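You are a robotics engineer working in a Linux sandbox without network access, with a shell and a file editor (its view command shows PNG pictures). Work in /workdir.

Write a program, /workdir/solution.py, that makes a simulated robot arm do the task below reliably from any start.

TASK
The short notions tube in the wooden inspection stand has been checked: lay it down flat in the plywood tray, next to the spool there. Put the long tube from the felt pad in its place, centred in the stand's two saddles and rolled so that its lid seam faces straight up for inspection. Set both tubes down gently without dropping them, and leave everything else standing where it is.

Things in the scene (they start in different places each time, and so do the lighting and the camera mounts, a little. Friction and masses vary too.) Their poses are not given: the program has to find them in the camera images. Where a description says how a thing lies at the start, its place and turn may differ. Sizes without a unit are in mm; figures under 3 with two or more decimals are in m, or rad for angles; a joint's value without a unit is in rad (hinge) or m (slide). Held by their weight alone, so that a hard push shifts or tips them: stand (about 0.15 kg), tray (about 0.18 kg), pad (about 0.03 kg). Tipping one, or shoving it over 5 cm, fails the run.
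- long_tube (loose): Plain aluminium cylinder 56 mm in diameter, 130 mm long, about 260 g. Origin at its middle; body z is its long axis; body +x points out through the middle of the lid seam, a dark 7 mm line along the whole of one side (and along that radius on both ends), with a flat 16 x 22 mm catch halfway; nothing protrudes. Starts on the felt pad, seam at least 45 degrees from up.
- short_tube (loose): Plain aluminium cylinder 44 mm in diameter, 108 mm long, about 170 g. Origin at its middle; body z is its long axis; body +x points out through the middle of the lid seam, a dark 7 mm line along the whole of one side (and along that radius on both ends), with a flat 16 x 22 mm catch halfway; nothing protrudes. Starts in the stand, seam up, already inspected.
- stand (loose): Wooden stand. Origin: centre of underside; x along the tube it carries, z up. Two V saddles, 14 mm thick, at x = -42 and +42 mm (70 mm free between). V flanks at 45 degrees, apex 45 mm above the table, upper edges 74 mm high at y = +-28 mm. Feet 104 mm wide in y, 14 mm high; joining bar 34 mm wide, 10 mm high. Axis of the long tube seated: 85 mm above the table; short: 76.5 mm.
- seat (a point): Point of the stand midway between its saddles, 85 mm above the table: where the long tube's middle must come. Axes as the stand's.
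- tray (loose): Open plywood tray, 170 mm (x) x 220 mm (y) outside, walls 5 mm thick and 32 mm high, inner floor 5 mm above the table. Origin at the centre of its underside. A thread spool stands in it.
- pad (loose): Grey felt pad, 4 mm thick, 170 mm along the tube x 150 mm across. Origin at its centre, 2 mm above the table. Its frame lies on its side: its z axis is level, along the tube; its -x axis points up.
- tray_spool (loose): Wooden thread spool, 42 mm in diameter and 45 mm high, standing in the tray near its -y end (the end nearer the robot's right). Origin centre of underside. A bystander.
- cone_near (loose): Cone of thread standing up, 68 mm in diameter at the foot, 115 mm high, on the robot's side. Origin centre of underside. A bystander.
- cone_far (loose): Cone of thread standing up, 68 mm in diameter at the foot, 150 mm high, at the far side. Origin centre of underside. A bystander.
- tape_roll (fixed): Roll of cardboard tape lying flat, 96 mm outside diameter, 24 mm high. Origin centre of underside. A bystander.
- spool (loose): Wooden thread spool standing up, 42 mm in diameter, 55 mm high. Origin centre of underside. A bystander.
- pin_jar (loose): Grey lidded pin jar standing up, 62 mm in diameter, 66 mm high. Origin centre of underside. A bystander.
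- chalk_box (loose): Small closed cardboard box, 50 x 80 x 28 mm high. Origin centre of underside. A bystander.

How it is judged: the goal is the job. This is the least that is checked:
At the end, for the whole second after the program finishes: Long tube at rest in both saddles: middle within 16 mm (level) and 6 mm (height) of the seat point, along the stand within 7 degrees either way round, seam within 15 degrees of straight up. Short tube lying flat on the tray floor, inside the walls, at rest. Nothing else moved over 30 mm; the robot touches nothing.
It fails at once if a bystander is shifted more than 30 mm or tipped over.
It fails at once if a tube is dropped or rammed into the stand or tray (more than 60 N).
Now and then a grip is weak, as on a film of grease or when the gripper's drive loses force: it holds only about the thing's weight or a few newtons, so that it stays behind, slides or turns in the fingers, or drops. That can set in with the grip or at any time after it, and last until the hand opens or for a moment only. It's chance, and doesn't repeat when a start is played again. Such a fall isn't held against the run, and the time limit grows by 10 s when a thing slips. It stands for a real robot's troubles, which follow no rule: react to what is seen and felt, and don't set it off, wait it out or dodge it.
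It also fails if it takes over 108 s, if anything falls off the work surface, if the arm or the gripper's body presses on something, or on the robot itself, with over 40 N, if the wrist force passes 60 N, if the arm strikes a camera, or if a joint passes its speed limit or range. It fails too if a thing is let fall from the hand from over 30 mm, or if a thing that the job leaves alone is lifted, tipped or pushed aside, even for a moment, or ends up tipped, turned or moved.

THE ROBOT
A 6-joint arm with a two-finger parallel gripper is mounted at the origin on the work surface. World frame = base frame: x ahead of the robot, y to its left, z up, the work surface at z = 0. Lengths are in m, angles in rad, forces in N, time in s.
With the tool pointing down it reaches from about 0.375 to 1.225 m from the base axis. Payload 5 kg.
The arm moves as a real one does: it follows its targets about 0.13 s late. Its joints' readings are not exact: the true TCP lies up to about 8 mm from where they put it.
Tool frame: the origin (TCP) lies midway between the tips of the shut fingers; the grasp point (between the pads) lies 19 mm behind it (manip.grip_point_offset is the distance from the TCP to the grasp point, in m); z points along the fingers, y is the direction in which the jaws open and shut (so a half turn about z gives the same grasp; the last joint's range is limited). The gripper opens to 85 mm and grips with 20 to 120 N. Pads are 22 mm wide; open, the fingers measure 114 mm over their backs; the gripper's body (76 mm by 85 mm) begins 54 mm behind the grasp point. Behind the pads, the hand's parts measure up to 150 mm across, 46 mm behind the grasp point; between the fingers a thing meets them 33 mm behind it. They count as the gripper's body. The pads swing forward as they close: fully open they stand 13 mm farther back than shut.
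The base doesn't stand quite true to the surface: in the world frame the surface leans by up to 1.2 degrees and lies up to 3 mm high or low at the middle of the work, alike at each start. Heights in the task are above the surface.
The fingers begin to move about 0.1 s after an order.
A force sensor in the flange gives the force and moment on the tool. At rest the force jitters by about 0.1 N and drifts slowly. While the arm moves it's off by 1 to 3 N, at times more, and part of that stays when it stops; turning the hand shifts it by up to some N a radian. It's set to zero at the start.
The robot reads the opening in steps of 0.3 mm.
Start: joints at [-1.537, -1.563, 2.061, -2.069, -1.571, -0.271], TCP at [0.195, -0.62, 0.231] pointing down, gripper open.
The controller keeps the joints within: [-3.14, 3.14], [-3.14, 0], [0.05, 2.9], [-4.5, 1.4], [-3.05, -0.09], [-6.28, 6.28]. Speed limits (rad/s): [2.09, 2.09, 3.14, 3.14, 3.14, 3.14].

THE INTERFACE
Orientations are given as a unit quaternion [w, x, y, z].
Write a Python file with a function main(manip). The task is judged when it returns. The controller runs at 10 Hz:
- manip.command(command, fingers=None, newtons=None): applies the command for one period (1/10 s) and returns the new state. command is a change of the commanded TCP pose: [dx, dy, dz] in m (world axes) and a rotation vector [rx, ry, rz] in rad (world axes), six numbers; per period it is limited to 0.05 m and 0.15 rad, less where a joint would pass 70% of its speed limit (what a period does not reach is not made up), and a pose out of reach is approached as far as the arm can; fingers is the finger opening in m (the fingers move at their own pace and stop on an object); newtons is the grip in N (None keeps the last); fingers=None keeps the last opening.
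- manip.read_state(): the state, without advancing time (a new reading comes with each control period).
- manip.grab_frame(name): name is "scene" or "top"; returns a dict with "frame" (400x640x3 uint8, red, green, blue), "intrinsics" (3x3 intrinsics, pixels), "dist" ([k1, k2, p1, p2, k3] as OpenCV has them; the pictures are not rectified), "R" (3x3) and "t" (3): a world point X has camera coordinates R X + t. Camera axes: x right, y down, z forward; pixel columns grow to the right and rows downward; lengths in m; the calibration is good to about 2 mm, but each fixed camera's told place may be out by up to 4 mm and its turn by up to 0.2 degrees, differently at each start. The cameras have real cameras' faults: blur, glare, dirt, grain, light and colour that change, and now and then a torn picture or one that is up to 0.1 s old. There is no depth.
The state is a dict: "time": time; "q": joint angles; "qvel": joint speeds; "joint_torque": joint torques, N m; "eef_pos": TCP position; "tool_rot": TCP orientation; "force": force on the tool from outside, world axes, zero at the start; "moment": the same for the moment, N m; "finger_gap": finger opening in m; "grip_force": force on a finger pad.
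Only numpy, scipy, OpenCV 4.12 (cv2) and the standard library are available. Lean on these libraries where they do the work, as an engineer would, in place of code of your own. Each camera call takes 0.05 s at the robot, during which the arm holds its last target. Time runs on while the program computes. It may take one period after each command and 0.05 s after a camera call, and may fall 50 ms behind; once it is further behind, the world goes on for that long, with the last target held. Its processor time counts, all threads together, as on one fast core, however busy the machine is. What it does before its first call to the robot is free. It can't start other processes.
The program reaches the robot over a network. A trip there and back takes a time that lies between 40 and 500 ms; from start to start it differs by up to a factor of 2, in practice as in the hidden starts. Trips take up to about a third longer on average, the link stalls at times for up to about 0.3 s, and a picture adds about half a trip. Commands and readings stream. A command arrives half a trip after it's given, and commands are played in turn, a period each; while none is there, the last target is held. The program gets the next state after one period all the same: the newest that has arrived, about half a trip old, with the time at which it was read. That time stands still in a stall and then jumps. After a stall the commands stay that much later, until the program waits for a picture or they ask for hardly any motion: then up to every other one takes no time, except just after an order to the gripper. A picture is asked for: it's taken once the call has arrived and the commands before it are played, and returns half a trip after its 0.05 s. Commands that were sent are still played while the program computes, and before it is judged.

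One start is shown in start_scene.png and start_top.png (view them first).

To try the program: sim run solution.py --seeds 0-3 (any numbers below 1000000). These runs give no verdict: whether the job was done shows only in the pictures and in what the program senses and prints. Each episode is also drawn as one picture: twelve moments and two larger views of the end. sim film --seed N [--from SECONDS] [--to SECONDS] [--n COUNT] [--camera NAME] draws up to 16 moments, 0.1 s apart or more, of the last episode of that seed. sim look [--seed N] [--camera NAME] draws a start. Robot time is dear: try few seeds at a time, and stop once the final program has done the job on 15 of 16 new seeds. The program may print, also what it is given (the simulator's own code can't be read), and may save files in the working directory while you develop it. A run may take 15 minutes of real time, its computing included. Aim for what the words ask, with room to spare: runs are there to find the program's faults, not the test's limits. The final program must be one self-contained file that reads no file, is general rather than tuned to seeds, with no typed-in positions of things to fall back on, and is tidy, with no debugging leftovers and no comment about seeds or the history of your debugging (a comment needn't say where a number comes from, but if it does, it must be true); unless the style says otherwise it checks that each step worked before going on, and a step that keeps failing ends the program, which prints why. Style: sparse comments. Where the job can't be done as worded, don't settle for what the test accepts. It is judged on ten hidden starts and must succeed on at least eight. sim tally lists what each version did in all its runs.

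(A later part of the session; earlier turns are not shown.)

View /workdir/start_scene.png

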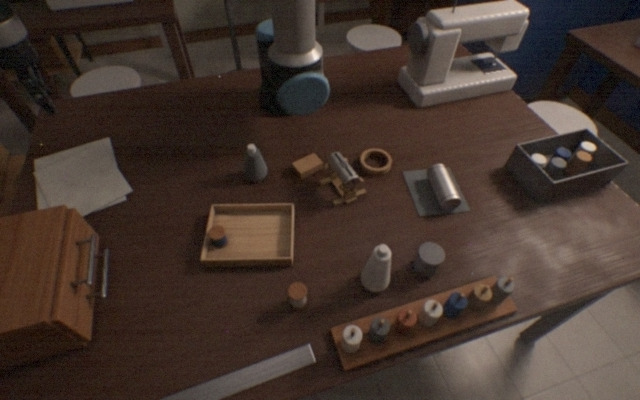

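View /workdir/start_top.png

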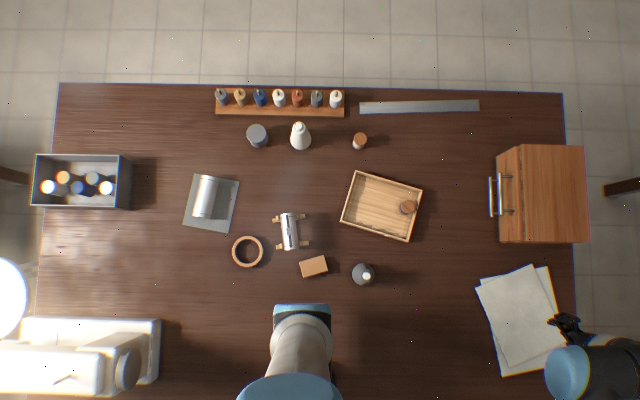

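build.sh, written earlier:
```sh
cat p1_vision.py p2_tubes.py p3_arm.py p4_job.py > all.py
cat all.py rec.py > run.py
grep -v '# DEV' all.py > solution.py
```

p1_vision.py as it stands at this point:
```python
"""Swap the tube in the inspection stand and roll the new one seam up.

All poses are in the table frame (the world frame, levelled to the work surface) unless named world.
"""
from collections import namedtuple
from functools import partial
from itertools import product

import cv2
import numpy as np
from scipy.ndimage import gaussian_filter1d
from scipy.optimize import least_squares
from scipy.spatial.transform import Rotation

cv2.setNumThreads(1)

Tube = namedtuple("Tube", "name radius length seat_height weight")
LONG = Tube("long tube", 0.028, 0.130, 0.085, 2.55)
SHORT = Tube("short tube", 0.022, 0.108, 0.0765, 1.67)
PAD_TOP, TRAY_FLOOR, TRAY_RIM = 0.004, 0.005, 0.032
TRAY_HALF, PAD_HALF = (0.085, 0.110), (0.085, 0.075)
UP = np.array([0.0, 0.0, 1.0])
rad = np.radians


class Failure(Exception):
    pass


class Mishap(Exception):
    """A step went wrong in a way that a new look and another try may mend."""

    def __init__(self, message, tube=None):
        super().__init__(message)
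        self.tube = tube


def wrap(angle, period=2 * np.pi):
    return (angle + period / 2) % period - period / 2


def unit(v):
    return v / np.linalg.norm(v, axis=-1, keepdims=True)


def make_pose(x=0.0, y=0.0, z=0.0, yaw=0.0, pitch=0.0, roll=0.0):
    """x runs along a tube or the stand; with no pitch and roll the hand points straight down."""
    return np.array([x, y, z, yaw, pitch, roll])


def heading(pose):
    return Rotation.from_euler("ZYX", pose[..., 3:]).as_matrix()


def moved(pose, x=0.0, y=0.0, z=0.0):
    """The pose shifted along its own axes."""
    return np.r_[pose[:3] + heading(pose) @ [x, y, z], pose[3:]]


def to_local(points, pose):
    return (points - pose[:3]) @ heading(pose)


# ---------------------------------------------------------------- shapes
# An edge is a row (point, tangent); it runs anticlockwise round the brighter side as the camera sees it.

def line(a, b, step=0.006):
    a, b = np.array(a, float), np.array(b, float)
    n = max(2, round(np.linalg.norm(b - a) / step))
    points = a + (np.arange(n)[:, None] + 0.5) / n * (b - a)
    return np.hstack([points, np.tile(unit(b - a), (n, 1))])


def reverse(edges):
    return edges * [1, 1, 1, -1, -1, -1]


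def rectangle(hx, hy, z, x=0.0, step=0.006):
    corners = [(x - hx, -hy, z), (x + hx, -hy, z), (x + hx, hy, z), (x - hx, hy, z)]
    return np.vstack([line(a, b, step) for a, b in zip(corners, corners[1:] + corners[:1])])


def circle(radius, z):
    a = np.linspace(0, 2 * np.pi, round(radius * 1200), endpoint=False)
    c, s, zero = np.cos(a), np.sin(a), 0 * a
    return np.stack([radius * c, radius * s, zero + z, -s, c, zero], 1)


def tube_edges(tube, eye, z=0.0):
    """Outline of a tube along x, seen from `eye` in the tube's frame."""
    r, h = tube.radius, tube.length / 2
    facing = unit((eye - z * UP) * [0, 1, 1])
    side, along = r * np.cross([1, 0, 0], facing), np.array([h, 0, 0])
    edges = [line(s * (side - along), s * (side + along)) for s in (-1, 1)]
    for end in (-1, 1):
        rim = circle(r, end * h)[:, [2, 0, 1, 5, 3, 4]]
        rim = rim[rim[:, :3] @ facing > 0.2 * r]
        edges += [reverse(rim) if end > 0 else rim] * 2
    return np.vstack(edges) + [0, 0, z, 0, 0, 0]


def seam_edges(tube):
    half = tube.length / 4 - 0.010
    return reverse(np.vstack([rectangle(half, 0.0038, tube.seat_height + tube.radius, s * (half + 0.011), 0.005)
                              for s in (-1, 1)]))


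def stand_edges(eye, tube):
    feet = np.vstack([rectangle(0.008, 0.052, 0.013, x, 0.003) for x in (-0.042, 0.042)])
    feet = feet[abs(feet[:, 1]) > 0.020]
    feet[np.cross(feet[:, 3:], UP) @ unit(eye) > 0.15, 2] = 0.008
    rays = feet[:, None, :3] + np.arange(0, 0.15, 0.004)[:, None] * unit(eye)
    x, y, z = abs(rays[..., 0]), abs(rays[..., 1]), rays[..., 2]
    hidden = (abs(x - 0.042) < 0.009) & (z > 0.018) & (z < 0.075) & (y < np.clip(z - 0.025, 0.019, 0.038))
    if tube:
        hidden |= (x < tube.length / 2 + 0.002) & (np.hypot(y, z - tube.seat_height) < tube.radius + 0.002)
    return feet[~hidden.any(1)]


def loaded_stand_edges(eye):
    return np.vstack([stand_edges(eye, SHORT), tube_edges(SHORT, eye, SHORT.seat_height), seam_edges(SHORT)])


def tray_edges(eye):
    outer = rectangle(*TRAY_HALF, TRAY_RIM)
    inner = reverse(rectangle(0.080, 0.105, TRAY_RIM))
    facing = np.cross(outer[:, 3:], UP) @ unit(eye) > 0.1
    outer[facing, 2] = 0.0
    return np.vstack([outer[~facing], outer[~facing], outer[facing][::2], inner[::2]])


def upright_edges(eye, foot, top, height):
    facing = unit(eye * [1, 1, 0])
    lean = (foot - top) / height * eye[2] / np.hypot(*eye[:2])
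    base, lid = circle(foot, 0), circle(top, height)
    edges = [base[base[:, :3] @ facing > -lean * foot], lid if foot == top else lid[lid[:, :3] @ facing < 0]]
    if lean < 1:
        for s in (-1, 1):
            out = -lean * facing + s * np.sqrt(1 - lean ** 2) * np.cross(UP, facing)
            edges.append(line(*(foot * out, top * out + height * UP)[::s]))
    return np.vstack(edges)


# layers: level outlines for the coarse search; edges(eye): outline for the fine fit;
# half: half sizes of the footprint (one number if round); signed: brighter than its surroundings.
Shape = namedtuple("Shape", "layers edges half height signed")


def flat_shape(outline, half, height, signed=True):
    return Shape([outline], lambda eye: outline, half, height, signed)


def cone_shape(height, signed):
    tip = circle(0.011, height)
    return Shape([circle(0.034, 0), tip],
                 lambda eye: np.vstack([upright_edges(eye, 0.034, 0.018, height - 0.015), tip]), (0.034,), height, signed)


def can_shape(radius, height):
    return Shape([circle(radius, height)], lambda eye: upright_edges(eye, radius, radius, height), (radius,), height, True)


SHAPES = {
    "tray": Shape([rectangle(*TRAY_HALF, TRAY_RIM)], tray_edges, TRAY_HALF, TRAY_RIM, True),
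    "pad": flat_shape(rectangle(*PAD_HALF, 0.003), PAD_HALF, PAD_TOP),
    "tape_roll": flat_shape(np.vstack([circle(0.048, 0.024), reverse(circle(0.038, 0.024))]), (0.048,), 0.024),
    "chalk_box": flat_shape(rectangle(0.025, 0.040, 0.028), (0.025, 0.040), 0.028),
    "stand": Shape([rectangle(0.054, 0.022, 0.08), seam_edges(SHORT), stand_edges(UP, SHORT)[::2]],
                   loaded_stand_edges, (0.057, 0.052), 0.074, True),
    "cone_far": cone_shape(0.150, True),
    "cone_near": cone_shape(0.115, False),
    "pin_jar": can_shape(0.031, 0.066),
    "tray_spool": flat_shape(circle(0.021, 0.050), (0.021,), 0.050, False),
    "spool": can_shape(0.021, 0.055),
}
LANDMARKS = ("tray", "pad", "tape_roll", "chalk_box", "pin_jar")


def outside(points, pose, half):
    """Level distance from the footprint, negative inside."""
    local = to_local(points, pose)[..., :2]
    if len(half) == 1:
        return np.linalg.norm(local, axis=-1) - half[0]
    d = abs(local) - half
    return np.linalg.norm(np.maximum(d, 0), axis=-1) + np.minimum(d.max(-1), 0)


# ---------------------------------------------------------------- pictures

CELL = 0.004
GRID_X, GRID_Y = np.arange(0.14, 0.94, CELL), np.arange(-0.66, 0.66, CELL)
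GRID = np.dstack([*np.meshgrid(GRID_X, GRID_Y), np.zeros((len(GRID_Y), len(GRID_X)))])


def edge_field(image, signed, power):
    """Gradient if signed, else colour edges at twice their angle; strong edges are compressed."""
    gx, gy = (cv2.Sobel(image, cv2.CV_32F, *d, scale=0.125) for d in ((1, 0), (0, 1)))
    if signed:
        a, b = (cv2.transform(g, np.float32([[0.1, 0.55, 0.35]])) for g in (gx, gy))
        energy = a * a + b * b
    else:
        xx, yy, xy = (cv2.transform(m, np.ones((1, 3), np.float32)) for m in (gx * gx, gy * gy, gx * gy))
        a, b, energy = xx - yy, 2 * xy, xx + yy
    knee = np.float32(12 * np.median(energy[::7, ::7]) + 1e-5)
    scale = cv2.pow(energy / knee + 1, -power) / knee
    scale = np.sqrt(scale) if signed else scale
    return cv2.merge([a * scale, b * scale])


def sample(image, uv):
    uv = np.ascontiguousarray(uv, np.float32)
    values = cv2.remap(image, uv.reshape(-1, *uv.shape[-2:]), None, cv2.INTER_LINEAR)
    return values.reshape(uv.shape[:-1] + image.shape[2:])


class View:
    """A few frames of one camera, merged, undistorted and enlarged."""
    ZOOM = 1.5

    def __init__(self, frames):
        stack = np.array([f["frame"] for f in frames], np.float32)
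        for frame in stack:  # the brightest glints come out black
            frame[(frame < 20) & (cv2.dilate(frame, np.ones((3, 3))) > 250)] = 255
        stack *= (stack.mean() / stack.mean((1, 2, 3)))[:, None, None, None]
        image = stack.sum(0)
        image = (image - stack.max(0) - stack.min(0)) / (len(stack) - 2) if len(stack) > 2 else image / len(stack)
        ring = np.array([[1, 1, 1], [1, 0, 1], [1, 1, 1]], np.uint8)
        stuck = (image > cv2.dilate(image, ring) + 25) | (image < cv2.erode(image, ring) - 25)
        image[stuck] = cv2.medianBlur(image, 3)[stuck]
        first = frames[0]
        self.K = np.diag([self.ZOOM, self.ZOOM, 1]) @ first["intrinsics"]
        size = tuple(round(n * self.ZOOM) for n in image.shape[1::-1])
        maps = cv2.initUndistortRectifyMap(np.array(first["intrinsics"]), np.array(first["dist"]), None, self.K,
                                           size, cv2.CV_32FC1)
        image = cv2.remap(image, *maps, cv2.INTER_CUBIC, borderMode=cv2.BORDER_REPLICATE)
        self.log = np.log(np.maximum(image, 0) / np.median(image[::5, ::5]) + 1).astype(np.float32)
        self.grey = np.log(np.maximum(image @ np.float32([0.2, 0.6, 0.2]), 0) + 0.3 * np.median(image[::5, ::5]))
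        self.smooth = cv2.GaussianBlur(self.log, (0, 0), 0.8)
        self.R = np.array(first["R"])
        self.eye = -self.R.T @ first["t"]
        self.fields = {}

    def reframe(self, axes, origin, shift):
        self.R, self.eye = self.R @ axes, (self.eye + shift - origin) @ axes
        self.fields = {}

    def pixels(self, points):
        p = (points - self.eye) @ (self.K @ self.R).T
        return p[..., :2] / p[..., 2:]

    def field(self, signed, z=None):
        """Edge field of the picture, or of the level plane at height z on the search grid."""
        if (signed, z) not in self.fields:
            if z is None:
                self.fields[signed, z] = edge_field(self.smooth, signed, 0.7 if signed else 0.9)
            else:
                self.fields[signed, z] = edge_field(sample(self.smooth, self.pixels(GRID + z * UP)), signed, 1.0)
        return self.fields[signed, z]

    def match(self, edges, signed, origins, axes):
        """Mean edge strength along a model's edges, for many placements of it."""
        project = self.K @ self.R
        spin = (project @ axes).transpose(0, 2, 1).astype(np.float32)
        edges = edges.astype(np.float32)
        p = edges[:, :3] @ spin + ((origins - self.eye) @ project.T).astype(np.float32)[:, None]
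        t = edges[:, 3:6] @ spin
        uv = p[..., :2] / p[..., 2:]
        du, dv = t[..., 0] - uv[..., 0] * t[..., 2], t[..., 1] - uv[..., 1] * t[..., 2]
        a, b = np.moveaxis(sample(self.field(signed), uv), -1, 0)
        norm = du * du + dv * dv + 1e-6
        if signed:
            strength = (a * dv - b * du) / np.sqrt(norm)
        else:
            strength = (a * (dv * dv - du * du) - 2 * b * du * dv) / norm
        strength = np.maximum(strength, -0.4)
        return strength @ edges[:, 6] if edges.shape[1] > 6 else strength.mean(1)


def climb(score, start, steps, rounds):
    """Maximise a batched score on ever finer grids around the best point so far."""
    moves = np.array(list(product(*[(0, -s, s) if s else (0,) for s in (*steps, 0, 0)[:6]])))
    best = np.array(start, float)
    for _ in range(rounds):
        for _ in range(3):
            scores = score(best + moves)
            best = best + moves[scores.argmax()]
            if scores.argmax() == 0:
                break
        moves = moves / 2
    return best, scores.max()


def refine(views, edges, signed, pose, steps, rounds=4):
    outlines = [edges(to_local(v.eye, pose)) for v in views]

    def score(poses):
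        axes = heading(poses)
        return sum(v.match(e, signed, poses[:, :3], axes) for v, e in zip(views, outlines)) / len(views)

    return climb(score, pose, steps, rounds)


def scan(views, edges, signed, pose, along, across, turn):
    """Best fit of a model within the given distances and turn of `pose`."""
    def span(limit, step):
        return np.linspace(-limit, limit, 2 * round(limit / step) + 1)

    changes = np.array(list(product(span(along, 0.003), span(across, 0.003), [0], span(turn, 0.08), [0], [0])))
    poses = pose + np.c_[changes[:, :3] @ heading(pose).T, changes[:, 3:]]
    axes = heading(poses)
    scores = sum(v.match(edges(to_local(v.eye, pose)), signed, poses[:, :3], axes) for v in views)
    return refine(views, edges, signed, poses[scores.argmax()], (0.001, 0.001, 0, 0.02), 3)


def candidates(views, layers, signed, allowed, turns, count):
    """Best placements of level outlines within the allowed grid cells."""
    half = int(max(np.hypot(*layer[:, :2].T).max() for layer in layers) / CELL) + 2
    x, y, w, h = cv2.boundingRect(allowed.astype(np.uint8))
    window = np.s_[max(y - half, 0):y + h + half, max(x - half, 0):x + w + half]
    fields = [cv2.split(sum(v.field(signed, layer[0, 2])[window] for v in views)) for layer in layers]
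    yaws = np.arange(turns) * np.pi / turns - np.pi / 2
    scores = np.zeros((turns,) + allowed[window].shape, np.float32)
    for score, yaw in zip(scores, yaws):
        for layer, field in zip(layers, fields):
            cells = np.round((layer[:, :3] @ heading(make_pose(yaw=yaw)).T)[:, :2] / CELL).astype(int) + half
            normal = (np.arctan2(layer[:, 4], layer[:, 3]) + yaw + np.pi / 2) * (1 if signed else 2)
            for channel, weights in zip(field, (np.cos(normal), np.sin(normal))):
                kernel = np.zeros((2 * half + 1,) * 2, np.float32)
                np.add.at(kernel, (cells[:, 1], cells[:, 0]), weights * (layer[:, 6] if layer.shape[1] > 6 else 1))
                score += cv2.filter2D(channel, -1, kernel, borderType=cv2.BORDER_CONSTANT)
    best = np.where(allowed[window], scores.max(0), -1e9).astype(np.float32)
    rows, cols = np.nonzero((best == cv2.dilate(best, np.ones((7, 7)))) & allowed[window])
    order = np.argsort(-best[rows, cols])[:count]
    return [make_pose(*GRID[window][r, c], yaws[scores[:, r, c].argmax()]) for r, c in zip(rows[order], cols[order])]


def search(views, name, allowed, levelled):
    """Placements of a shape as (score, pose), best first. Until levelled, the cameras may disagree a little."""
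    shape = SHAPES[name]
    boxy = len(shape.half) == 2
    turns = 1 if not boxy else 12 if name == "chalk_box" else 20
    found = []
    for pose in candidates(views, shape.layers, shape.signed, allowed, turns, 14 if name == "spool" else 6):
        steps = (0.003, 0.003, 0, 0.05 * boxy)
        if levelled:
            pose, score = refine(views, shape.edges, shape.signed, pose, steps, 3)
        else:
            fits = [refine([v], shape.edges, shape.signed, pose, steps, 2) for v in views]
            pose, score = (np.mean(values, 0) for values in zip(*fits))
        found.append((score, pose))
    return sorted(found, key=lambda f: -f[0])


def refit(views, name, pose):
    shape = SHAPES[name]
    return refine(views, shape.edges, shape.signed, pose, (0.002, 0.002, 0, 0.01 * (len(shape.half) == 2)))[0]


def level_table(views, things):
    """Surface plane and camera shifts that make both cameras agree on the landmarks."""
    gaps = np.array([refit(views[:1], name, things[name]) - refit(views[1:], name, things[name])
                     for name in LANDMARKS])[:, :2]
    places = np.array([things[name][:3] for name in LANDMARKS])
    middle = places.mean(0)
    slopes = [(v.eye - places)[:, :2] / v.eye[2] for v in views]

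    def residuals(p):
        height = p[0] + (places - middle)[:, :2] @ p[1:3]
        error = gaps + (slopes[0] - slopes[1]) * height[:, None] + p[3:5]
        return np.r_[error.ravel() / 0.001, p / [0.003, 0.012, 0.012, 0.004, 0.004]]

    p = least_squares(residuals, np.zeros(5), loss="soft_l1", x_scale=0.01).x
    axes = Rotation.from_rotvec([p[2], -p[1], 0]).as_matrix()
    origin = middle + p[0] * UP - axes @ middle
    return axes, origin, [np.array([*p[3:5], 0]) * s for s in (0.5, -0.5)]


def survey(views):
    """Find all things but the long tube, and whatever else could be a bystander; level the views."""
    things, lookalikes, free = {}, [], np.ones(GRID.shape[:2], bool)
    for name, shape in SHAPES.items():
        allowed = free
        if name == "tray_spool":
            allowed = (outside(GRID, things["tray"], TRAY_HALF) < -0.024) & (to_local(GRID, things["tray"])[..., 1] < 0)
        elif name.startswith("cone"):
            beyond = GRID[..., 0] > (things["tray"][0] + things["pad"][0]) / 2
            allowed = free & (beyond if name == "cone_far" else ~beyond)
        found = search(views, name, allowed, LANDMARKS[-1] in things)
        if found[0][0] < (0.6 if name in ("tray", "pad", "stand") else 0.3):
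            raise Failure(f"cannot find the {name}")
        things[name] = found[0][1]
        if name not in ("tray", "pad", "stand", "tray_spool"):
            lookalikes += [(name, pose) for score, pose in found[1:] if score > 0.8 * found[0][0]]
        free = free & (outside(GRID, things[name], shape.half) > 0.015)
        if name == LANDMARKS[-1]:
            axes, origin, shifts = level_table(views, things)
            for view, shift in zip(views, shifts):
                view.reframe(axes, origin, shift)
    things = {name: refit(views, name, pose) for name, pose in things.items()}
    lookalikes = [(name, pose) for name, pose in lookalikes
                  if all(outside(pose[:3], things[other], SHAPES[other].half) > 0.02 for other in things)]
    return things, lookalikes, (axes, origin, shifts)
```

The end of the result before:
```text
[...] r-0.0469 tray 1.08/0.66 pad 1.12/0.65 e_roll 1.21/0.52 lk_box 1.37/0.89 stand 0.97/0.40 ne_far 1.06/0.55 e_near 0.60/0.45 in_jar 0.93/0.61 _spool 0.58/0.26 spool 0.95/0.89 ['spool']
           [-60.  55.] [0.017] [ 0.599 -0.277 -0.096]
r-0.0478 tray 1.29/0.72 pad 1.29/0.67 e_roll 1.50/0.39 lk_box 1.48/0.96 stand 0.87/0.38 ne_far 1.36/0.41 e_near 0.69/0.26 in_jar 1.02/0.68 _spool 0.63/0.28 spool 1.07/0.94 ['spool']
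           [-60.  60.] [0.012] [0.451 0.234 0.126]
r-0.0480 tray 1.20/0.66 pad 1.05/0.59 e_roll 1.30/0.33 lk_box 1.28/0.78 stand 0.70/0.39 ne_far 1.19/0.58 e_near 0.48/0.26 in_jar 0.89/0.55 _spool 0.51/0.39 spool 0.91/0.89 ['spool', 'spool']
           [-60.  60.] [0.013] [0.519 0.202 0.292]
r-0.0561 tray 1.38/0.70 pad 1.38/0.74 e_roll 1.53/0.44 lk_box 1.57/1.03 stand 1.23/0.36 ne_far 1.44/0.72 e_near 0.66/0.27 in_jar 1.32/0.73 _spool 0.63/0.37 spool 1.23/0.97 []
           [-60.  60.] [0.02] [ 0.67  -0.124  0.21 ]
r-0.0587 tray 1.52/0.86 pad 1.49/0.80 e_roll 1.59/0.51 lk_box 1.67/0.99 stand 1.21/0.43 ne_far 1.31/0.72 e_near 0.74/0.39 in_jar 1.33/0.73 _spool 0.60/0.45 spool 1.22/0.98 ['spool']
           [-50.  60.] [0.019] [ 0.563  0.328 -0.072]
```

```bash
cd /workdir; sed -i 's/fits = \[refine(\[v\], shape.edges, shape.signed, pose, steps, 2)/fits = [refine([v], shape.edges, shape.signed, pose, steps, 3)/; s/(0.6 if name in ("tray", "pad", "stand") else 0.3)/(0.55 if name in ("tray", "pad", "stand") else 0.25)/' p1_vision.py; sh build.sh; sim run run.py --seeds 21-24 | grep -v -E "step |short in tray|tilts \[-60.  60" | cut -c1-200
```

```bash
cd /workdir; sed -n '1,/^class Job/p' solution.py; awk 'length>120' solution.py
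```

```text
seed 21: ran (75.33 s, 1.4 s of it while the program computed)
  peaks (forces smoothed over 0.04 s; joint_speed as a share of its limit): {'wrist_N': 19.36, 'joint_speed': 0.33}
  printed:
    2.6 stand moved [1.9 0.2 0. ] 0.3 1.22
    2.7 things {'tray': [0.51, 0.0, 0.1], 'pad': [0.49, 0.27, 0.07], 'stand': [0.64, -0.26, -0.24]} 1 [0.495 0.259 0.032 0.104 0.    0.   ] 0.91
    16.3 bias [ 0.7  3.  -5.9]
    26.1 set down [0.  0.  1.1] 0.0 
    35.7 held seam 97.2 0.08
    43.8 set down [ 0.  -0.  -0.1] -19.0 
    47.5 stand moved [1. 1. 0.] 3.7 1.15
    47.5 long in stand [-6.3  0.4  0. ] 1.4 1.37
    47.5 seam expected 78.6 seen 29.7 0.13 [(-59.4, 0.08), (29.7, 0.13)]
    57.7 set down [0.  0.  0.4] -39.0 
    61.6 stand moved [-0.6  1.9  0. ] -2.3 1.13
    61.6 long in stand [ 2.3 -0.1  0. ] 1.1 1.26
    61.6 seam expected 0.0 seen 11.6 1.07 [(10.9, 0.66), (12.6, 0.42)]
    70.2 set down [0.  0.  1.1] -6.0 
    73.9 stand moved [0.6 0.9 0. ] 0.0 1.14
    73.9 long in stand [0.2 0.  0. ] -0.3 1.34
    73.9 seam expected 0.0 seen -1.9 1.13 [(-1.8, 0.62), (-2.0, 0.52)]
    Done: the short tube is in the tray, the long tube's seam -2 degrees from up.
    rec data/r-0.0339.pkl
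seed 22: ran (62.24 s, 1.26 s of it while the program computed)
  peaks (forces smoothed over 0.04 s; joint_speed as a share of its limit): {'wrist_N': 14.51, 'joint_speed': 0.38}
  printed:
    2.9 stand moved [0.9 2.4 0. ] -1.4 1.21
    2.9 things {'tray': [0.66, 0.06, 0.09], 'pad': [0.55, -0.24, -0.29], 'stand': [0.47, 0.33, -0.17]} 2 [ 0.548 -0.243  0.032 -0.254  0.     0.   ] 1.28
    16.3 bias [-0.5 -3.1 -0.7]
    23.9 set down [0. 0. 9.] 0.0 
    34.0 held seam 102.6 0.42
    34.0 tilts [-50.  60.]
    41.6 set down [0. 0. 4.] -21.0 
    45.3 stand moved [-0.3 -1.1  0. ] -1.4 1.24
    45.3 long in stand [ 3.1 -2.   0. ] 0.0 1.51
    45.3 seam expected 81.3 seen 79.2 0.39 [(78.5, 0.21), (80.0, 0.19)]
    45.4 tilts [-50.  55.]
    57.1 set down [-0. -0. -0.] -40.0 
    60.8 stand moved [0. 1. 0.] -0.9 1.32
    60.9 long in stand [-0.8 -2.2  0. ] -0.3 1.55
    60.9 seam expected 0.0 seen -2.1 0.75 [(-1.3, 0.57), (-3.3, 0.19)]
    Done: the short tube is in the tray, the long tube's seam -2 degrees from up.
    rec data/r-0.0122.pkl
seed 23: ran (60.99 s, 1.19 s of it while the program computed)
  peaks (forces smoothed over 0.04 s; joint_speed as a share of its limit): {'wrist_N': 19.56, 'joint_speed': 0.37}
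  printed:
    2.3 stand moved [-1.9  0.7  0. ] 0.3 1.4
    2.3 things {'tray': [0.48, 0.34, -0.09], 'pad': [0.64, -0.28, -0.5], 'stand': [0.52, 0.13, -0.17]} 2 [ 0.636 -0.287  0.032 -0.482  0.     0.   ] 1.37
    15.9 bias [ 0.6  3.4 -4.2]
    25.1 set down [0.  0.  0.3] 0.0 
    35.3 held seam -167.7 0.81
    42.7 set down [-0.   0.4  1.9] 54.0 
    45.9 stand moved [ 0.2 -1.2  0. ] 0.3 1.23
    45.9 long in stand [2.3 1.4 0. ] 0.3 1.41
    45.9 seam expected -113.8 seen 65.4 0.12 [(57.8, 0.05), (71.3, 0.1)]
    56.5 set down [0.  0.  4.8] 57.0 
    59.6 stand moved [0.5 1.8 0. ] 0.6 1.19
    59.6 long in stand [-0.9  0.9  0. ] 1.1 1.47
    59.6 seam expected 0.0 seen 2.4 1.05 [(1.1, 0.63), (3.9, 0.46)]
    Done: the short tube is in the tray, the long tube's seam 2 degrees from up.
    rec data/r-0.0422.pkl
seed 24: ran (30.41 s, 1.08 s of it while the program computed)
  peaks (forces smoothed over 0.04 s; joint_speed as a share of its limit): {'wrist_N': 20.44, 'joint_speed': 0.35}
  printed:
    2.5 stand moved [0.2 1.1 0. ] -0.3 1.45
    2.5 things {'tray': [0.53, 0.4, -0.05], 'pad': [0.59, -0.35, 0.19], 'stand': [0.6, 0.1, -0.25]} 2 [ 0.587 -0.342  0.032  0.166  0.     0.   ] 1.4
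    14.9 bias [ 0.   0.1 -1.1]
    felt nothing where there should be contact
    Stopped: stuck with the short tube in the hand
    rec data/r-0.0198.pkl
seed 21 drawn, picture: /workdir/pics/film_31_21.png
seed 22 drawn, picture: /workdir/pics/film_31_22.png
seed 23 drawn, picture: /workdir/pics/film_31_23.png
seed 24 drawn, picture: /workdir/pics/film_31_24.png
4 run
```

```text
"""Swap the tube in the inspection stand and roll the new one seam up.

All poses are in the table frame (the world frame, levelled to the work surface) unless named world.
"""
from collections import namedtuple
from functools import partial
from itertools import product

import cv2
import numpy as np
from scipy.ndimage import gaussian_filter1d
from scipy.optimize import least_squares
from scipy.spatial.transform import Rotation

cv2.setNumThreads(1)

Tube = namedtuple("Tube", "name radius length seat_height weight")
LONG = Tube("long tube", 0.028, 0.130, 0.085, 2.55)
SHORT = Tube("short tube", 0.022, 0.108, 0.0765, 1.67)
PAD_TOP, TRAY_FLOOR, TRAY_RIM = 0.004, 0.005, 0.032
TRAY_HALF, PAD_HALF = (0.085, 0.110), (0.085, 0.075)
UP = np.array([0.0, 0.0, 1.0])
rad = np.radians


class Failure(Exception):
    pass


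class Mishap(Exception):
    """A step went wrong in a way that a new look and another try may mend."""

    def __init__(self, message, tube=None):
        super().__init__(message)
        self.tube = tube


def wrap(angle, period=2 * np.pi):
    return (angle + period / 2) % period - period / 2


def unit(v):
    return v / np.linalg.norm(v, axis=-1, keepdims=True)


def make_pose(x=0.0, y=0.0, z=0.0, yaw=0.0, pitch=0.0, roll=0.0):
    """x runs along a tube or the stand; with no pitch and roll the hand points straight down."""
    return np.array([x, y, z, yaw, pitch, roll])


def heading(pose):
    return Rotation.from_euler("ZYX", pose[..., 3:]).as_matrix()


def moved(pose, x=0.0, y=0.0, z=0.0):
    """The pose shifted along its own axes."""
    return np.r_[pose[:3] + heading(pose) @ [x, y, z], pose[3:]]


def to_local(points, pose):
    return (points - pose[:3]) @ heading(pose)


# ---------------------------------------------------------------- shapes
# An edge is a row (point, tangent); it runs anticlockwise round the brighter side as the camera sees it.

def line(a, b, step=0.006):
    a, b = np.array(a, float), np.array(b, float)
    n = max(2, round(np.linalg.norm(b - a) / step))
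    points = a + (np.arange(n)[:, None] + 0.5) / n * (b - a)
    return np.hstack([points, np.tile(unit(b - a), (n, 1))])


def reverse(edges):
    return edges * [1, 1, 1, -1, -1, -1]


def rectangle(hx, hy, z, x=0.0, step=0.006):
    corners = [(x - hx, -hy, z), (x + hx, -hy, z), (x + hx, hy, z), (x - hx, hy, z)]
    return np.vstack([line(a, b, step) for a, b in zip(corners, corners[1:] + corners[:1])])


def circle(radius, z):
    a = np.linspace(0, 2 * np.pi, round(radius * 1200), endpoint=False)
    c, s, zero = np.cos(a), np.sin(a), 0 * a
    return np.stack([radius * c, radius * s, zero + z, -s, c, zero], 1)


def tube_edges(tube, eye, z=0.0):
    """Outline of a tube along x, seen from `eye` in the tube's frame."""
    r, h = tube.radius, tube.length / 2
    facing = unit((eye - z * UP) * [0, 1, 1])
    side, along = r * np.cross([1, 0, 0], facing), np.array([h, 0, 0])
    edges = [line(s * (side - along), s * (side + along)) for s in (-1, 1)]
    for end in (-1, 1):
        rim = circle(r, end * h)[:, [2, 0, 1, 5, 3, 4]]
        rim = rim[rim[:, :3] @ facing > 0.2 * r]
        edges += [reverse(rim) if end > 0 else rim] * 2
    return np.vstack(edges) + [0, 0, z, 0, 0, 0]


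def seam_edges(tube):
    half = tube.length / 4 - 0.010
    return reverse(np.vstack([rectangle(half, 0.0038, tube.seat_height + tube.radius, s * (half + 0.011), 0.005)
                              for s in (-1, 1)]))


def stand_edges(eye, tube):
    feet = np.vstack([rectangle(0.008, 0.052, 0.013, x, 0.003) for x in (-0.042, 0.042)])
    feet = feet[abs(feet[:, 1]) > 0.020]
    feet[np.cross(feet[:, 3:], UP) @ unit(eye) > 0.15, 2] = 0.008
    rays = feet[:, None, :3] + np.arange(0, 0.15, 0.004)[:, None] * unit(eye)
    x, y, z = abs(rays[..., 0]), abs(rays[..., 1]), rays[..., 2]
    hidden = (abs(x - 0.042) < 0.009) & (z > 0.018) & (z < 0.075) & (y < np.clip(z - 0.025, 0.019, 0.038))
    if tube:
        hidden |= (x < tube.length / 2 + 0.002) & (np.hypot(y, z - tube.seat_height) < tube.radius + 0.002)
    return feet[~hidden.any(1)]


def loaded_stand_edges(eye):
    return np.vstack([stand_edges(eye, SHORT), tube_edges(SHORT, eye, SHORT.seat_height), seam_edges(SHORT)])


def tray_edges(eye):
    outer = rectangle(*TRAY_HALF, TRAY_RIM)
    inner = reverse(rectangle(0.080, 0.105, TRAY_RIM))
    facing = np.cross(outer[:, 3:], UP) @ unit(eye) > 0.1
    outer[facing, 2] = 0.0
    return np.vstack([outer[~facing], outer[~facing], outer[facing][::2], inner[::2]])


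def upright_edges(eye, foot, top, height):
    facing = unit(eye * [1, 1, 0])
    lean = (foot - top) / height * eye[2] / np.hypot(*eye[:2])
    base, lid = circle(foot, 0), circle(top, height)
    edges = [base[base[:, :3] @ facing > -lean * foot], lid if foot == top else lid[lid[:, :3] @ facing < 0]]
    if lean < 1:
        for s in (-1, 1):
            out = -lean * facing + s * np.sqrt(1 - lean ** 2) * np.cross(UP, facing)
            edges.append(line(*(foot * out, top * out + height * UP)[::s]))
    return np.vstack(edges)


# layers: level outlines for the coarse search; edges(eye): outline for the fine fit;
# half: half sizes of the footprint (one number if round); signed: brighter than its surroundings.
Shape = namedtuple("Shape", "layers edges half height signed")


def flat_shape(outline, half, height, signed=True):
    return Shape([outline], lambda eye: outline, half, height, signed)


def cone_shape(height, signed):
    tip = circle(0.011, height)
    return Shape([circle(0.034, 0), tip],
                 lambda eye: np.vstack([upright_edges(eye, 0.034, 0.018, height - 0.015), tip]), (0.034,), height, signed)


def can_shape(radius, height):
    return Shape([circle(radius, height)], lambda eye: upright_edges(eye, radius, radius, height), (radius,), height, True)


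SHAPES = {
    "tray": Shape([rectangle(*TRAY_HALF, TRAY_RIM)], tray_edges, TRAY_HALF, TRAY_RIM, True),
    "pad": flat_shape(rectangle(*PAD_HALF, 0.003), PAD_HALF, PAD_TOP),
    "tape_roll": flat_shape(np.vstack([circle(0.048, 0.024), reverse(circle(0.038, 0.024))]), (0.048,), 0.024),
    "chalk_box": flat_shape(rectangle(0.025, 0.040, 0.028), (0.025, 0.040), 0.028),
    "stand": Shape([rectangle(0.054, 0.022, 0.08), seam_edges(SHORT), stand_edges(UP, SHORT)[::2]],
                   loaded_stand_edges, (0.057, 0.052), 0.074, True),
    "cone_far": cone_shape(0.150, True),
    "cone_near": cone_shape(0.115, False),
    "pin_jar": can_shape(0.031, 0.066),
    "tray_spool": flat_shape(circle(0.021, 0.050), (0.021,), 0.050, False),
    "spool": can_shape(0.021, 0.055),
}
LANDMARKS = ("tray", "pad", "tape_roll", "chalk_box", "pin_jar")


def outside(points, pose, half):
    """Level distance from the footprint, negative inside."""
    local = to_local(points, pose)[..., :2]
    if len(half) == 1:
        return np.linalg.norm(local, axis=-1) - half[0]
    d = abs(local) - half
    return np.linalg.norm(np.maximum(d, 0), axis=-1) + np.minimum(d.max(-1), 0)


# ---------------------------------------------------------------- pictures

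CELL = 0.004
GRID_X, GRID_Y = np.arange(0.14, 0.94, CELL), np.arange(-0.66, 0.66, CELL)
GRID = np.dstack([*np.meshgrid(GRID_X, GRID_Y), np.zeros((len(GRID_Y), len(GRID_X)))])


def edge_field(image, signed, power):
    """Gradient if signed, else colour edges at twice their angle; strong edges are compressed."""
    gx, gy = (cv2.Sobel(image, cv2.CV_32F, *d, scale=0.125) for d in ((1, 0), (0, 1)))
    if signed:
        a, b = (cv2.transform(g, np.float32([[0.1, 0.55, 0.35]])) for g in (gx, gy))
        energy = a * a + b * b
    else:
        xx, yy, xy = (cv2.transform(m, np.ones((1, 3), np.float32)) for m in (gx * gx, gy * gy, gx * gy))
        a, b, energy = xx - yy, 2 * xy, xx + yy
    knee = np.float32(12 * np.median(energy[::7, ::7]) + 1e-5)
    scale = cv2.pow(energy / knee + 1, -power) / knee
    scale = np.sqrt(scale) if signed else scale
    return cv2.merge([a * scale, b * scale])


def sample(image, uv):
    uv = np.ascontiguousarray(uv, np.float32)
    values = cv2.remap(image, uv.reshape(-1, *uv.shape[-2:]), None, cv2.INTER_LINEAR)
    return values.reshape(uv.shape[:-1] + image.shape[2:])


class View:
    """A few frames of one camera, merged, undistorted and enlarged."""
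    ZOOM = 1.5

    def __init__(self, frames):
        stack = np.array([f["frame"] for f in frames], np.float32)
        for frame in stack:  # the brightest glints come out black
            frame[(frame < 20) & (cv2.dilate(frame, np.ones((3, 3))) > 250)] = 255
        stack *= (stack.mean() / stack.mean((1, 2, 3)))[:, None, None, None]
        image = stack.sum(0)
        image = (image - stack.max(0) - stack.min(0)) / (len(stack) - 2) if len(stack) > 2 else image / len(stack)
        ring = np.array([[1, 1, 1], [1, 0, 1], [1, 1, 1]], np.uint8)
        stuck = (image > cv2.dilate(image, ring) + 25) | (image < cv2.erode(image, ring) - 25)
        image[stuck] = cv2.medianBlur(image, 3)[stuck]
        first = frames[0]
        self.K = np.diag([self.ZOOM, self.ZOOM, 1]) @ first["intrinsics"]
        size = tuple(round(n * self.ZOOM) for n in image.shape[1::-1])
        maps = cv2.initUndistortRectifyMap(np.array(first["intrinsics"]), np.array(first["dist"]), None, self.K,
                                           size, cv2.CV_32FC1)
        image = cv2.remap(image, *maps, cv2.INTER_CUBIC, borderMode=cv2.BORDER_REPLICATE)
        self.log = np.log(np.maximum(image, 0) / np.median(image[::5, ::5]) + 1).astype(np.float32)
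        self.grey = np.log(np.maximum(image @ np.float32([0.2, 0.6, 0.2]), 0) + 0.3 * np.median(image[::5, ::5]))
        self.smooth = cv2.GaussianBlur(self.log, (0, 0), 0.8)
        self.R = np.array(first["R"])
        self.eye = -self.R.T @ first["t"]
        self.fields = {}

    def reframe(self, axes, origin, shift):
        self.R, self.eye = self.R @ axes, (self.eye + shift - origin) @ axes
        self.fields = {}

    def pixels(self, points):
        p = (points - self.eye) @ (self.K @ self.R).T
        return p[..., :2] / p[..., 2:]

    def field(self, signed, z=None):
        """Edge field of the picture, or of the level plane at height z on the search grid."""
        if (signed, z) not in self.fields:
            if z is None:
                self.fields[signed, z] = edge_field(self.smooth, signed, 0.7 if signed else 0.9)
            else:
                self.fields[signed, z] = edge_field(sample(self.smooth, self.pixels(GRID + z * UP)), signed, 1.0)
        return self.fields[signed, z]

    def match(self, edges, signed, origins, axes):
        """Mean edge strength along a model's edges, for many placements of it."""
        project = self.K @ self.R
        spin = (project @ axes).transpose(0, 2, 1).astype(np.float32)
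        edges = edges.astype(np.float32)
        p = edges[:, :3] @ spin + ((origins - self.eye) @ project.T).astype(np.float32)[:, None]
        t = edges[:, 3:6] @ spin
        uv = p[..., :2] / p[..., 2:]
        du, dv = t[..., 0] - uv[..., 0] * t[..., 2], t[..., 1] - uv[..., 1] * t[..., 2]
        a, b = np.moveaxis(sample(self.field(signed), uv), -1, 0)
        norm = du * du + dv * dv + 1e-6
        if signed:
            strength = (a * dv - b * du) / np.sqrt(norm)
        else:
            strength = (a * (dv * dv - du * du) - 2 * b * du * dv) / norm
        strength = np.maximum(strength, -0.4)
        return strength @ edges[:, 6] if edges.shape[1] > 6 else strength.mean(1)


def climb(score, start, steps, rounds):
    """Maximise a batched score on ever finer grids around the best point so far."""
    moves = np.array(list(product(*[(0, -s, s) if s else (0,) for s in (*steps, 0, 0)[:6]])))
    best = np.array(start, float)
    for _ in range(rounds):
        for _ in range(3):
            scores = score(best + moves)
            best = best + moves[scores.argmax()]
            if scores.argmax() == 0:
                break
        moves = moves / 2
    return best, scores.max()


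def refine(views, edges, signed, pose, steps, rounds=4):
    outlines = [edges(to_local(v.eye, pose)) for v in views]

    def score(poses):
        axes = heading(poses)
        return sum(v.match(e, signed, poses[:, :3], axes) for v, e in zip(views, outlines)) / len(views)

    return climb(score, pose, steps, rounds)


def scan(views, edges, signed, pose, along, across, turn):
    """Best fit of a model within the given distances and turn of `pose`."""
    def span(limit, step):
        return np.linspace(-limit, limit, 2 * round(limit / step) + 1)

    changes = np.array(list(product(span(along, 0.003), span(across, 0.003), [0], span(turn, 0.08), [0], [0])))
    poses = pose + np.c_[changes[:, :3] @ heading(pose).T, changes[:, 3:]]
    axes = heading(poses)
    scores = sum(v.match(edges(to_local(v.eye, pose)), signed, poses[:, :3], axes) for v in views)
    return refine(views, edges, signed, poses[scores.argmax()], (0.001, 0.001, 0, 0.02), 3)


def candidates(views, layers, signed, allowed, turns, count):
    """Best placements of level outlines within the allowed grid cells."""
    half = int(max(np.hypot(*layer[:, :2].T).max() for layer in layers) / CELL) + 2
    x, y, w, h = cv2.boundingRect(allowed.astype(np.uint8))
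    window = np.s_[max(y - half, 0):y + h + half, max(x - half, 0):x + w + half]
    fields = [cv2.split(sum(v.field(signed, layer[0, 2])[window] for v in views)) for layer in layers]
    yaws = np.arange(turns) * np.pi / turns - np.pi / 2
    scores = np.zeros((turns,) + allowed[window].shape, np.float32)
    for score, yaw in zip(scores, yaws):
        for layer, field in zip(layers, fields):
            cells = np.round((layer[:, :3] @ heading(make_pose(yaw=yaw)).T)[:, :2] / CELL).astype(int) + half
            normal = (np.arctan2(layer[:, 4], layer[:, 3]) + yaw + np.pi / 2) * (1 if signed else 2)
            for channel, weights in zip(field, (np.cos(normal), np.sin(normal))):
                kernel = np.zeros((2 * half + 1,) * 2, np.float32)
                np.add.at(kernel, (cells[:, 1], cells[:, 0]), weights * (layer[:, 6] if layer.shape[1] > 6 else 1))
                score += cv2.filter2D(channel, -1, kernel, borderType=cv2.BORDER_CONSTANT)
    best = np.where(allowed[window], scores.max(0), -1e9).astype(np.float32)
    rows, cols = np.nonzero((best == cv2.dilate(best, np.ones((7, 7)))) & allowed[window])
    order = np.argsort(-best[rows, cols])[:count]
    return [make_pose(*GRID[window][r, c], yaws[scores[:, r, c].argmax()]) for r, c in zip(rows[order], cols[order])]


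def search(views, name, allowed, levelled):
    """Placements of a shape as (score, pose), best first. Until levelled, the cameras may disagree a little."""
    shape = SHAPES[name]
    boxy = len(shape.half) == 2
    turns = 1 if not boxy else 12 if name == "chalk_box" else 20
    found = []
    for pose in candidates(views, shape.layers, shape.signed, allowed, turns, 14 if name == "spool" else 6):
        steps = (0.003, 0.003, 0, 0.05 * boxy)
        if levelled:
< truncated lines 346-456 >
...p.r_[pose[:2], tube.radius + 0.002, pose[3:]],
                                (0.003, 0.003, 0, 0.03), 3)
    return (leaning if leaning_score > level_score + 0.1 else level), score


def side_seam(view, tube, pose):
    """Evidence for each roll: two dark dashes with the brighter catch between them."""
    def profile(start, stop):
        x = np.linspace(start, stop, 12)
        points = np.r_[-x, x][:, None, None] * [1, 0, 0] + tube.radius * RADIALS
        values = sample(view.grey, view.pixels(pose[:3] + points @ heading(pose).T))
        return gaussian_filter1d(values.mean(0), 3, mode="wrap")

    dashes, catch = profile(0.016, tube.length / 2 - 0.012), profile(0.001, 0.007)
    step = round(np.degrees(0.008 / tube.radius))
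    line_depth = (np.roll(dashes, step) + np.roll(dashes, -step)) / 2 - dashes
    facing = RADIALS @ unit(to_local(view.eye, pose) * [0, 1, 1])
    evidence = np.sqrt(np.maximum(line_depth, 0) * np.maximum(catch - dashes, 0))
    return evidence * np.clip(4 * (facing - 0.3), 0, 1)


def end_seam(view, tube, pose):
    """Evidence for each roll from the dark radius on the end face that is shown to the camera."""
    rim = circle(tube.radius - 0.001, 0)[:, [2, 0, 1, 5, 3, 4]]
    axes, centre = heading(pose), moved(pose, tube.length / 2)[:3]
    span = np.arange(-0.018, 0.0181, 0.001)
    origins = centre + np.array(list(product([0], span, span))) @ axes.T
    scores = view.match(rim, False, origins, np.broadcast_to(axes, (len(origins), 3, 3)))
    centre = origins[scores.argmax()]
    tangents = np.cross([1, 0, 0], RADIALS)
    offsets = np.arange(-0.013, 0.0131, 0.001)[:, None, None, None]
    points = np.linspace(0.003, tube.radius - 0.005, 12)[:, None, None] * RADIALS + offsets * tangents
    strips = sample(view.grey, view.pixels(centre + points @ axes.T))
    left, middle, right = strips[:-14], strips[7:-7], strips[14:]
    depth = (left + right) / 2 - abs(left - right) / 2 - middle
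    return depth.mean(1).max(0)


def peak(evidence):
    """Roll at the middle of the highest peak, and the peak's height."""
    best = evidence.argmax()
    offsets = wrap(ROLLS - ROLLS[best])
    weights = np.maximum(evidence - evidence[best] / 2, 0) * (abs(offsets) < rad(25)) + 1e-12
    return wrap(ROLLS[best] + offsets @ weights / weights.sum()), evidence[best]


# ---------------------------------------------------------------- arm
# A hand pose is the pose of the middle of a tube in the grip, DEPTH behind the TCP.

PERIOD = 0.1
DEPTH = 0.016
MAX_GAP, GRIP = 0.085, 25
FIRST_LIFT = 0.016
DOWN = np.diag([1.0, -1.0, -1.0])
SHOULDER, UPPER_ARM, FOREARM, WRIST_1, WRIST_2, TOOL = 0.1807, 0.6127, 0.57155, 0.17415, 0.11985, 0.289
JOINT_SPEEDS = 0.55 * np.array([2.09, 2.09, 3.14, 3.14, 3.14, 3.14])
FAST, CARRY, NEAR, TURN_SPEED = 0.35, 0.25, 0.10, 1.0

# Upright prism; the surface beyond the cleared work area counts as built over.
Block = namedtuple("Block", "pose half height")
SURROUNDINGS = [Block(make_pose(0.5, -1.03), (1.0, 0.5), 0.17), Block(make_pose(0.5, 1.03), (1.0, 0.5), 0.17),
                Block(make_pose(1.33), (0.5, 1.0), 0.12)]


def kinematics(poses):
    """Joint angles and the arm's links, as (start, end, radius), for hand poses."""
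    axes = heading(poses)
    back = axes[:, :, 2]
    wrist2 = poses[:, :3] + (TOOL - DEPTH) * back
    reach = np.hypot(*wrist2[:, :2].T)
    q1 = np.arctan2(wrist2[:, 1], wrist2[:, 0]) - np.arcsin(np.minimum(WRIST_1 / reach, 1))
    ahead = np.stack([np.cos(q1), np.sin(q1), 0 * q1], 1)
    left = np.cross(UP, ahead)
    outward = unit(np.cross(left, back))
    wrist1 = wrist2 - WRIST_2 * outward
    u, v = (wrist1 * ahead).sum(1), wrist1[:, 2] - SHOULDER
    q3 = np.arccos(np.clip((u * u + v * v - UPPER_ARM ** 2 - FOREARM ** 2) / (2 * UPPER_ARM * FOREARM), -1, 1))
    q2 = -np.arctan2(v, u) - np.arctan2(FOREARM * np.sin(q3), UPPER_ARM + FOREARM * np.cos(q3))
    q4 = np.arctan2(-outward[:, 2], (outward * ahead).sum(1)) - np.pi / 2 - q2 - q3
    q5 = -np.arccos(-(left * back).sum(1))
    q6 = np.arctan2((axes[:, :, 1] * outward).sum(1), (axes[:, :, 0] * outward).sum(1))
    shoulder = SHOULDER * UP + WRIST_1 * left
    elbow = shoulder + UPPER_ARM * (np.cos(q2)[:, None] * ahead - np.sin(q2)[:, None] * UP)
    links = [(shoulder, elbow, 0.07), (elbow - 0.135 * left, wrist1 - 0.135 * left, 0.05),
             (wrist1 - 0.15 * left, wrist1 + 0.02 * left, 0.053), (wrist1, wrist2, 0.05),
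             (wrist2 + 0.02 * back, poses[:, :3] + 0.10 * back, 0.05)]
    return np.stack([q1, q2, q3, q4, q5, q6], 1), links


def spheres(poses, gap, tube=None):
    """Spheres that fill the arm, the hand and a carried tube: centres, radii, and which poses are in reach."""
    q, links = kinematics(poses)
    hand = [(0, s * y, z, r) for s in (-1, 1) for y, z, r in (
        (gap / 2 + 0.005, 0.002, 0.011), (gap / 2 + 0.005, 0.016, 0.011), (gap / 2 + 0.009, 0.032, 0.015),
        (0.035 + gap / 4, 0.050, 0.019), (0.042, 0.072, 0.022))]
    hand += [(x, y, 0.078, 0.024) for x in (-0.016, 0.016) for y in (-0.02, 0.02)]
    if tube:
        hand += [(x * (tube.length / 2 - 0.015), 0, 0, tube.radius + 0.002) for x in np.linspace(-1, 1, 5)]
    hand = np.array(hand)
    centres, radii = [poses[:, None, :3] + hand[:, :3] @ heading(poses).transpose(0, 2, 1)], [hand[:, 3]]
    for start, end, radius in links:
        share = np.linspace(0, 1, 2 + int(np.linalg.norm(end[0] - start[0]) / 0.05))[:, None]
        centres.append(start[:, None] + share * (end - start)[:, None])
        radii.append(np.full(len(share), radius))
    reachable = (q[:, 2] > 0.3) & (q[:, 2] < 2.68) & (abs(q[:, 3] + 1.55) < 2.75) & (abs(q[:, 4] + 1.57) < 1.3)
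    return np.concatenate(centres, 1), np.concatenate(radii), reachable


def clearance(poses, blocks, gap, tube=None):
    """Least distance from the robot to the blocks for each pose; negative where it collides or cannot reach."""
    centres, radii, reachable = spheres(np.array(poses), gap, tube)
    least = np.full(len(centres), np.inf)
    for block in blocks:
        level, above = outside(centres, block.pose, block.half), centres[..., 2] - block.height
        distance = np.hypot(np.maximum(level, 0), np.maximum(above, 0)) + np.minimum(np.maximum(level, above), 0)
        least = np.minimum(least, (distance - radii).min(1))
    return np.where(reachable, least, -1.0)


def sight(poses, eyes, points):
    """How far the robot keeps from the lines of sight, for each pose."""
    centres, radii, _ = spheres(poses, MAX_GAP)
    return np.min([(np.linalg.norm(np.cross(centres - point, unit(eye - point)), axis=-1) - radii).min(1)
                   for eye in eyes for point in points], 0)


def trajectory(start, legs):
    """Smoothed poses, one for each period, along straight legs given as (pose, speed)."""
    poses, times = [start], [0.0]
    for goal, speed in legs:
        points = np.linspace(poses[-1], goal, 9)
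        change = points[1] - points[0]
        joints = abs(wrap(np.diff(kinematics(points)[0], axis=0))) / JOINT_SPEEDS
        least = max(np.linalg.norm(change[:3]) / speed, np.linalg.norm(change[3:]) / TURN_SPEED, 1e-4)
        poses += list(points[1:])
        times += list(times[-1] + np.cumsum(np.maximum(joints.max(1), least)))
    ticks = np.arange(-3, np.ceil(times[-1] / PERIOD) + 5) * PERIOD
    return np.stack([np.convolve(np.interp(ticks, times, column), np.array([1, 2, 2, 2, 1]) / 8, "valid")
                     for column in np.array(poses).T], 1)


class Arm:
    def __init__(self, manip, axes, origin):
        self.manip, self.axes, self.origin = manip, axes, origin
        self.bias = np.zeros(3)
        self.gap, self.held, self.held_gap, self.slid = MAX_GAP, None, None, False
        self.state = manip.read_state()
        self.resync()

    def resync(self):
        self.target = self.state["eef_pos"], Rotation.from_quat(self.state["tool_rot"], scalar_first=True)
        self.pose = self.measured()

    def measured(self):
        axes = self.axes.T @ Rotation.from_quat(self.state["tool_rot"], scalar_first=True).as_matrix() @ DOWN
        place = (self.state["eef_pos"] - self.origin) @ self.axes - self.bias + DEPTH * axes[:, 2]
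        return np.r_[place, Rotation.from_matrix(axes).as_euler("ZYX")]

    def correct(self, error):
        """Take in that a thing was felt `error` away from where the cameras put it."""
        self.bias = self.bias + error
        self.pose = np.r_[self.pose[:3] - error, self.pose[3:]]

    def force(self):
        return self.state["force"] @ self.axes

    def step(self, pose):
        axes = heading(pose)
        place = self.origin + self.axes @ (pose[:3] + self.bias - DEPTH * axes[:, 2])
        turn = Rotation.from_matrix(self.axes @ axes @ DOWN)
        change = np.r_[place - self.target[0], (turn * self.target[1].inv()).as_rotvec()]
        self.state = self.manip.command(change, fingers=self.gap, newtons=GRIP)
        self.pose, self.target = np.array(pose), (place, turn)
        if self.held:
            shrink = self.held_gap - self.state["finger_gap"]
            self.slid |= abs(shrink) > 0.00045 or self.state["grip_force"] < 0.7 * GRIP
            if shrink > 0.006:
                tube, self.held = self.held, None
                raise Mishap(f"the {tube.name} slipped from the fingers", tube)

    def wait(self, periods):
        for _ in range(periods):
            self.step(self.pose)

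    def move(self, *legs):
        for pose in trajectory(self.pose, legs):
            self.step(pose)

    def settle(self, tolerance=0.0008):
        for _ in range(15):
            error = self.measured() - self.pose
            if np.linalg.norm(error[:3]) < tolerance and np.linalg.norm(wrap(error[3:])) < 0.01:
                return
            self.wait(1)
        goal = self.pose
        self.resync()
        self.move((goal, NEAR))
        self.wait(4)
        if np.linalg.norm((self.measured() - goal)[:3]) > 0.004:
            raise Mishap("the hand does not reach its target")

    def rest_force(self):
        self.settle()
        readings = []
        for _ in range(3):
            self.wait(1)
            readings.append(self.force())
        return np.mean(readings, 0)

    def creep(self, direction, lead, sideways=0.0):
        """One slow step, at most `lead` ahead of the readings: that bounds the force whatever the link does."""
        ahead = (self.pose - self.measured())[:3] @ direction
        self.step(self.pose + np.r_[direction * np.clip(lead - ahead, 0, lead / 3.5) + sideways, 0, 0, 0])

    def lower(self, expected, weight=0.0, across=None):
        """Creep down until the weight is borne, giving way along `across`. Returns the height of the contact."""
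        zero = self.rest_force()
        while self.pose[2] > expected - 0.016:
            force, height = self.force() - zero, self.measured()[2]
            sliding = weight and height < expected - 0.007 and force[2] > weight  # resting, in a weak grip
            if force[2] > weight + 2 or sliding:
                self.step(np.r_[self.pose[:2], height, self.pose[3:]])
                return height
            sideways = 0.0
            if across is not None:
                push = force @ across
                sideways = across * np.sign(push) * np.clip(0.0005 * (abs(push) - 1), 0, 0.0003)
            self.creep(-UP, 0.001 if weight and height < expected + 0.005 else 0.0016, sideways)
        raise Mishap("felt nothing where there should be contact")

    def open(self, gap):
        self.gap = gap
        for _ in range(15):
            self.wait(1)
            if self.state["finger_gap"] > gap - 0.006:
                return
        raise Failure("the fingers do not open")

    def close(self, tube):
        """Close the fingers slowly; returns whether they hold the tube firmly."""
        diameter = 2 * tube.radius
        for self.gap in np.arange(self.gap - 0.007, diameter - 0.008, -0.007):
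            self.wait(1)
        self.gap, firm = 0.0, 0
        for _ in range(12):
            self.wait(1)
            gap = self.state["finger_gap"]
            if gap < diameter - 0.008:
                raise Mishap(f"the fingers missed the {tube.name}", tube)
            firm = firm + 1 if gap < diameter + 0.004 and self.state["grip_force"] > 0.8 * GRIP else 0
            if firm == 2:
                self.held, self.held_gap, self.slid = tube, gap, False
                return True
        return False

    def take(self, tube):
        """Grip a tube and lift it a little. If the grip gives way, set the tube back and grip it anew."""
        start, opening = self.pose, self.gap
        for _ in range(3):
            if self.close(tube):
                self.move((start + make_pose(z=FIRST_LIFT), 0.4 * NEAR))
                self.wait(2)
                if not self.slid:
                    self.slid = self.held_gap < 2 * tube.radius - 0.002  # held by the very fingertips
                    return
                self.lower(start[2], tube.weight)
            print(f"weak grip on the {tube.name}")
            self.release(tube, opening)
            self.move((start, NEAR))
            self.settle()
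        raise Mishap(f"no firm grip on the {tube.name}", tube)

    def release(self, tube, opening):
        self.held = None
        self.wait(2)
        for self.gap in 2 * tube.radius + np.array([-0.001, 0.001, 0.004]):
            self.wait(1)
        self.open(opening)


# ---------------------------------------------------------------- job

CAMERAS = ("top", "scene")
TIME_LIMIT, SLIP_TIME, ROLL_TIME = 108, 10, 16
TILTS = rad(np.arange(-60, 61, 5))
BACK_OFF = 0.06
SAFE_HEIGHT = 0.025  # above a tube's place, even if it has slid to the fingertips
MAX_TRIES = 4


def raised(pose, height):
    return pose + make_pose(z=height)


def rolled(pose, roll):
    return np.r_[pose[:5], roll]


def blocks_of(name, pose):
    if name == "tray":
        return ([Block(moved(pose, x=s * 0.0825), (0.0025, 0.110), TRAY_RIM) for s in (-1, 1)]
                + [Block(moved(pose, y=s * 0.1075), (0.085, 0.0025), TRAY_RIM) for s in (-1, 1)])
    if name == "stand":
        return [Block(moved(pose, x=x), half, height) for x in (-0.042, 0.042)
                for half, height in (((0.007, 0.036), 0.074), ((0.008, 0.052), 0.014))]
    if name == "pad":
        return []
    shape = SHAPES[name]
    if name.startswith("cone"):
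        return [Block(pose, shape.half, 0.5 * shape.height), Block(pose, (0.026,), shape.height)]
    return [Block(pose, shape.half, shape.height)]


def tube_block(tube, pose):
    top = pose[2] + tube.radius + abs(np.sin(pose[4])) * tube.length / 2
    return Block(make_pose(*pose[:2], 0, pose[3]), (tube.length / 2, tube.radius), top)


class Job:
                 lambda eye: np.vstack([upright_edges(eye, 0.034, 0.018, height - 0.015), tip]), (0.034,), height, signed)
    return Shape([circle(radius, height)], lambda eye: upright_edges(eye, radius, radius, height), (radius,), height, True)
```

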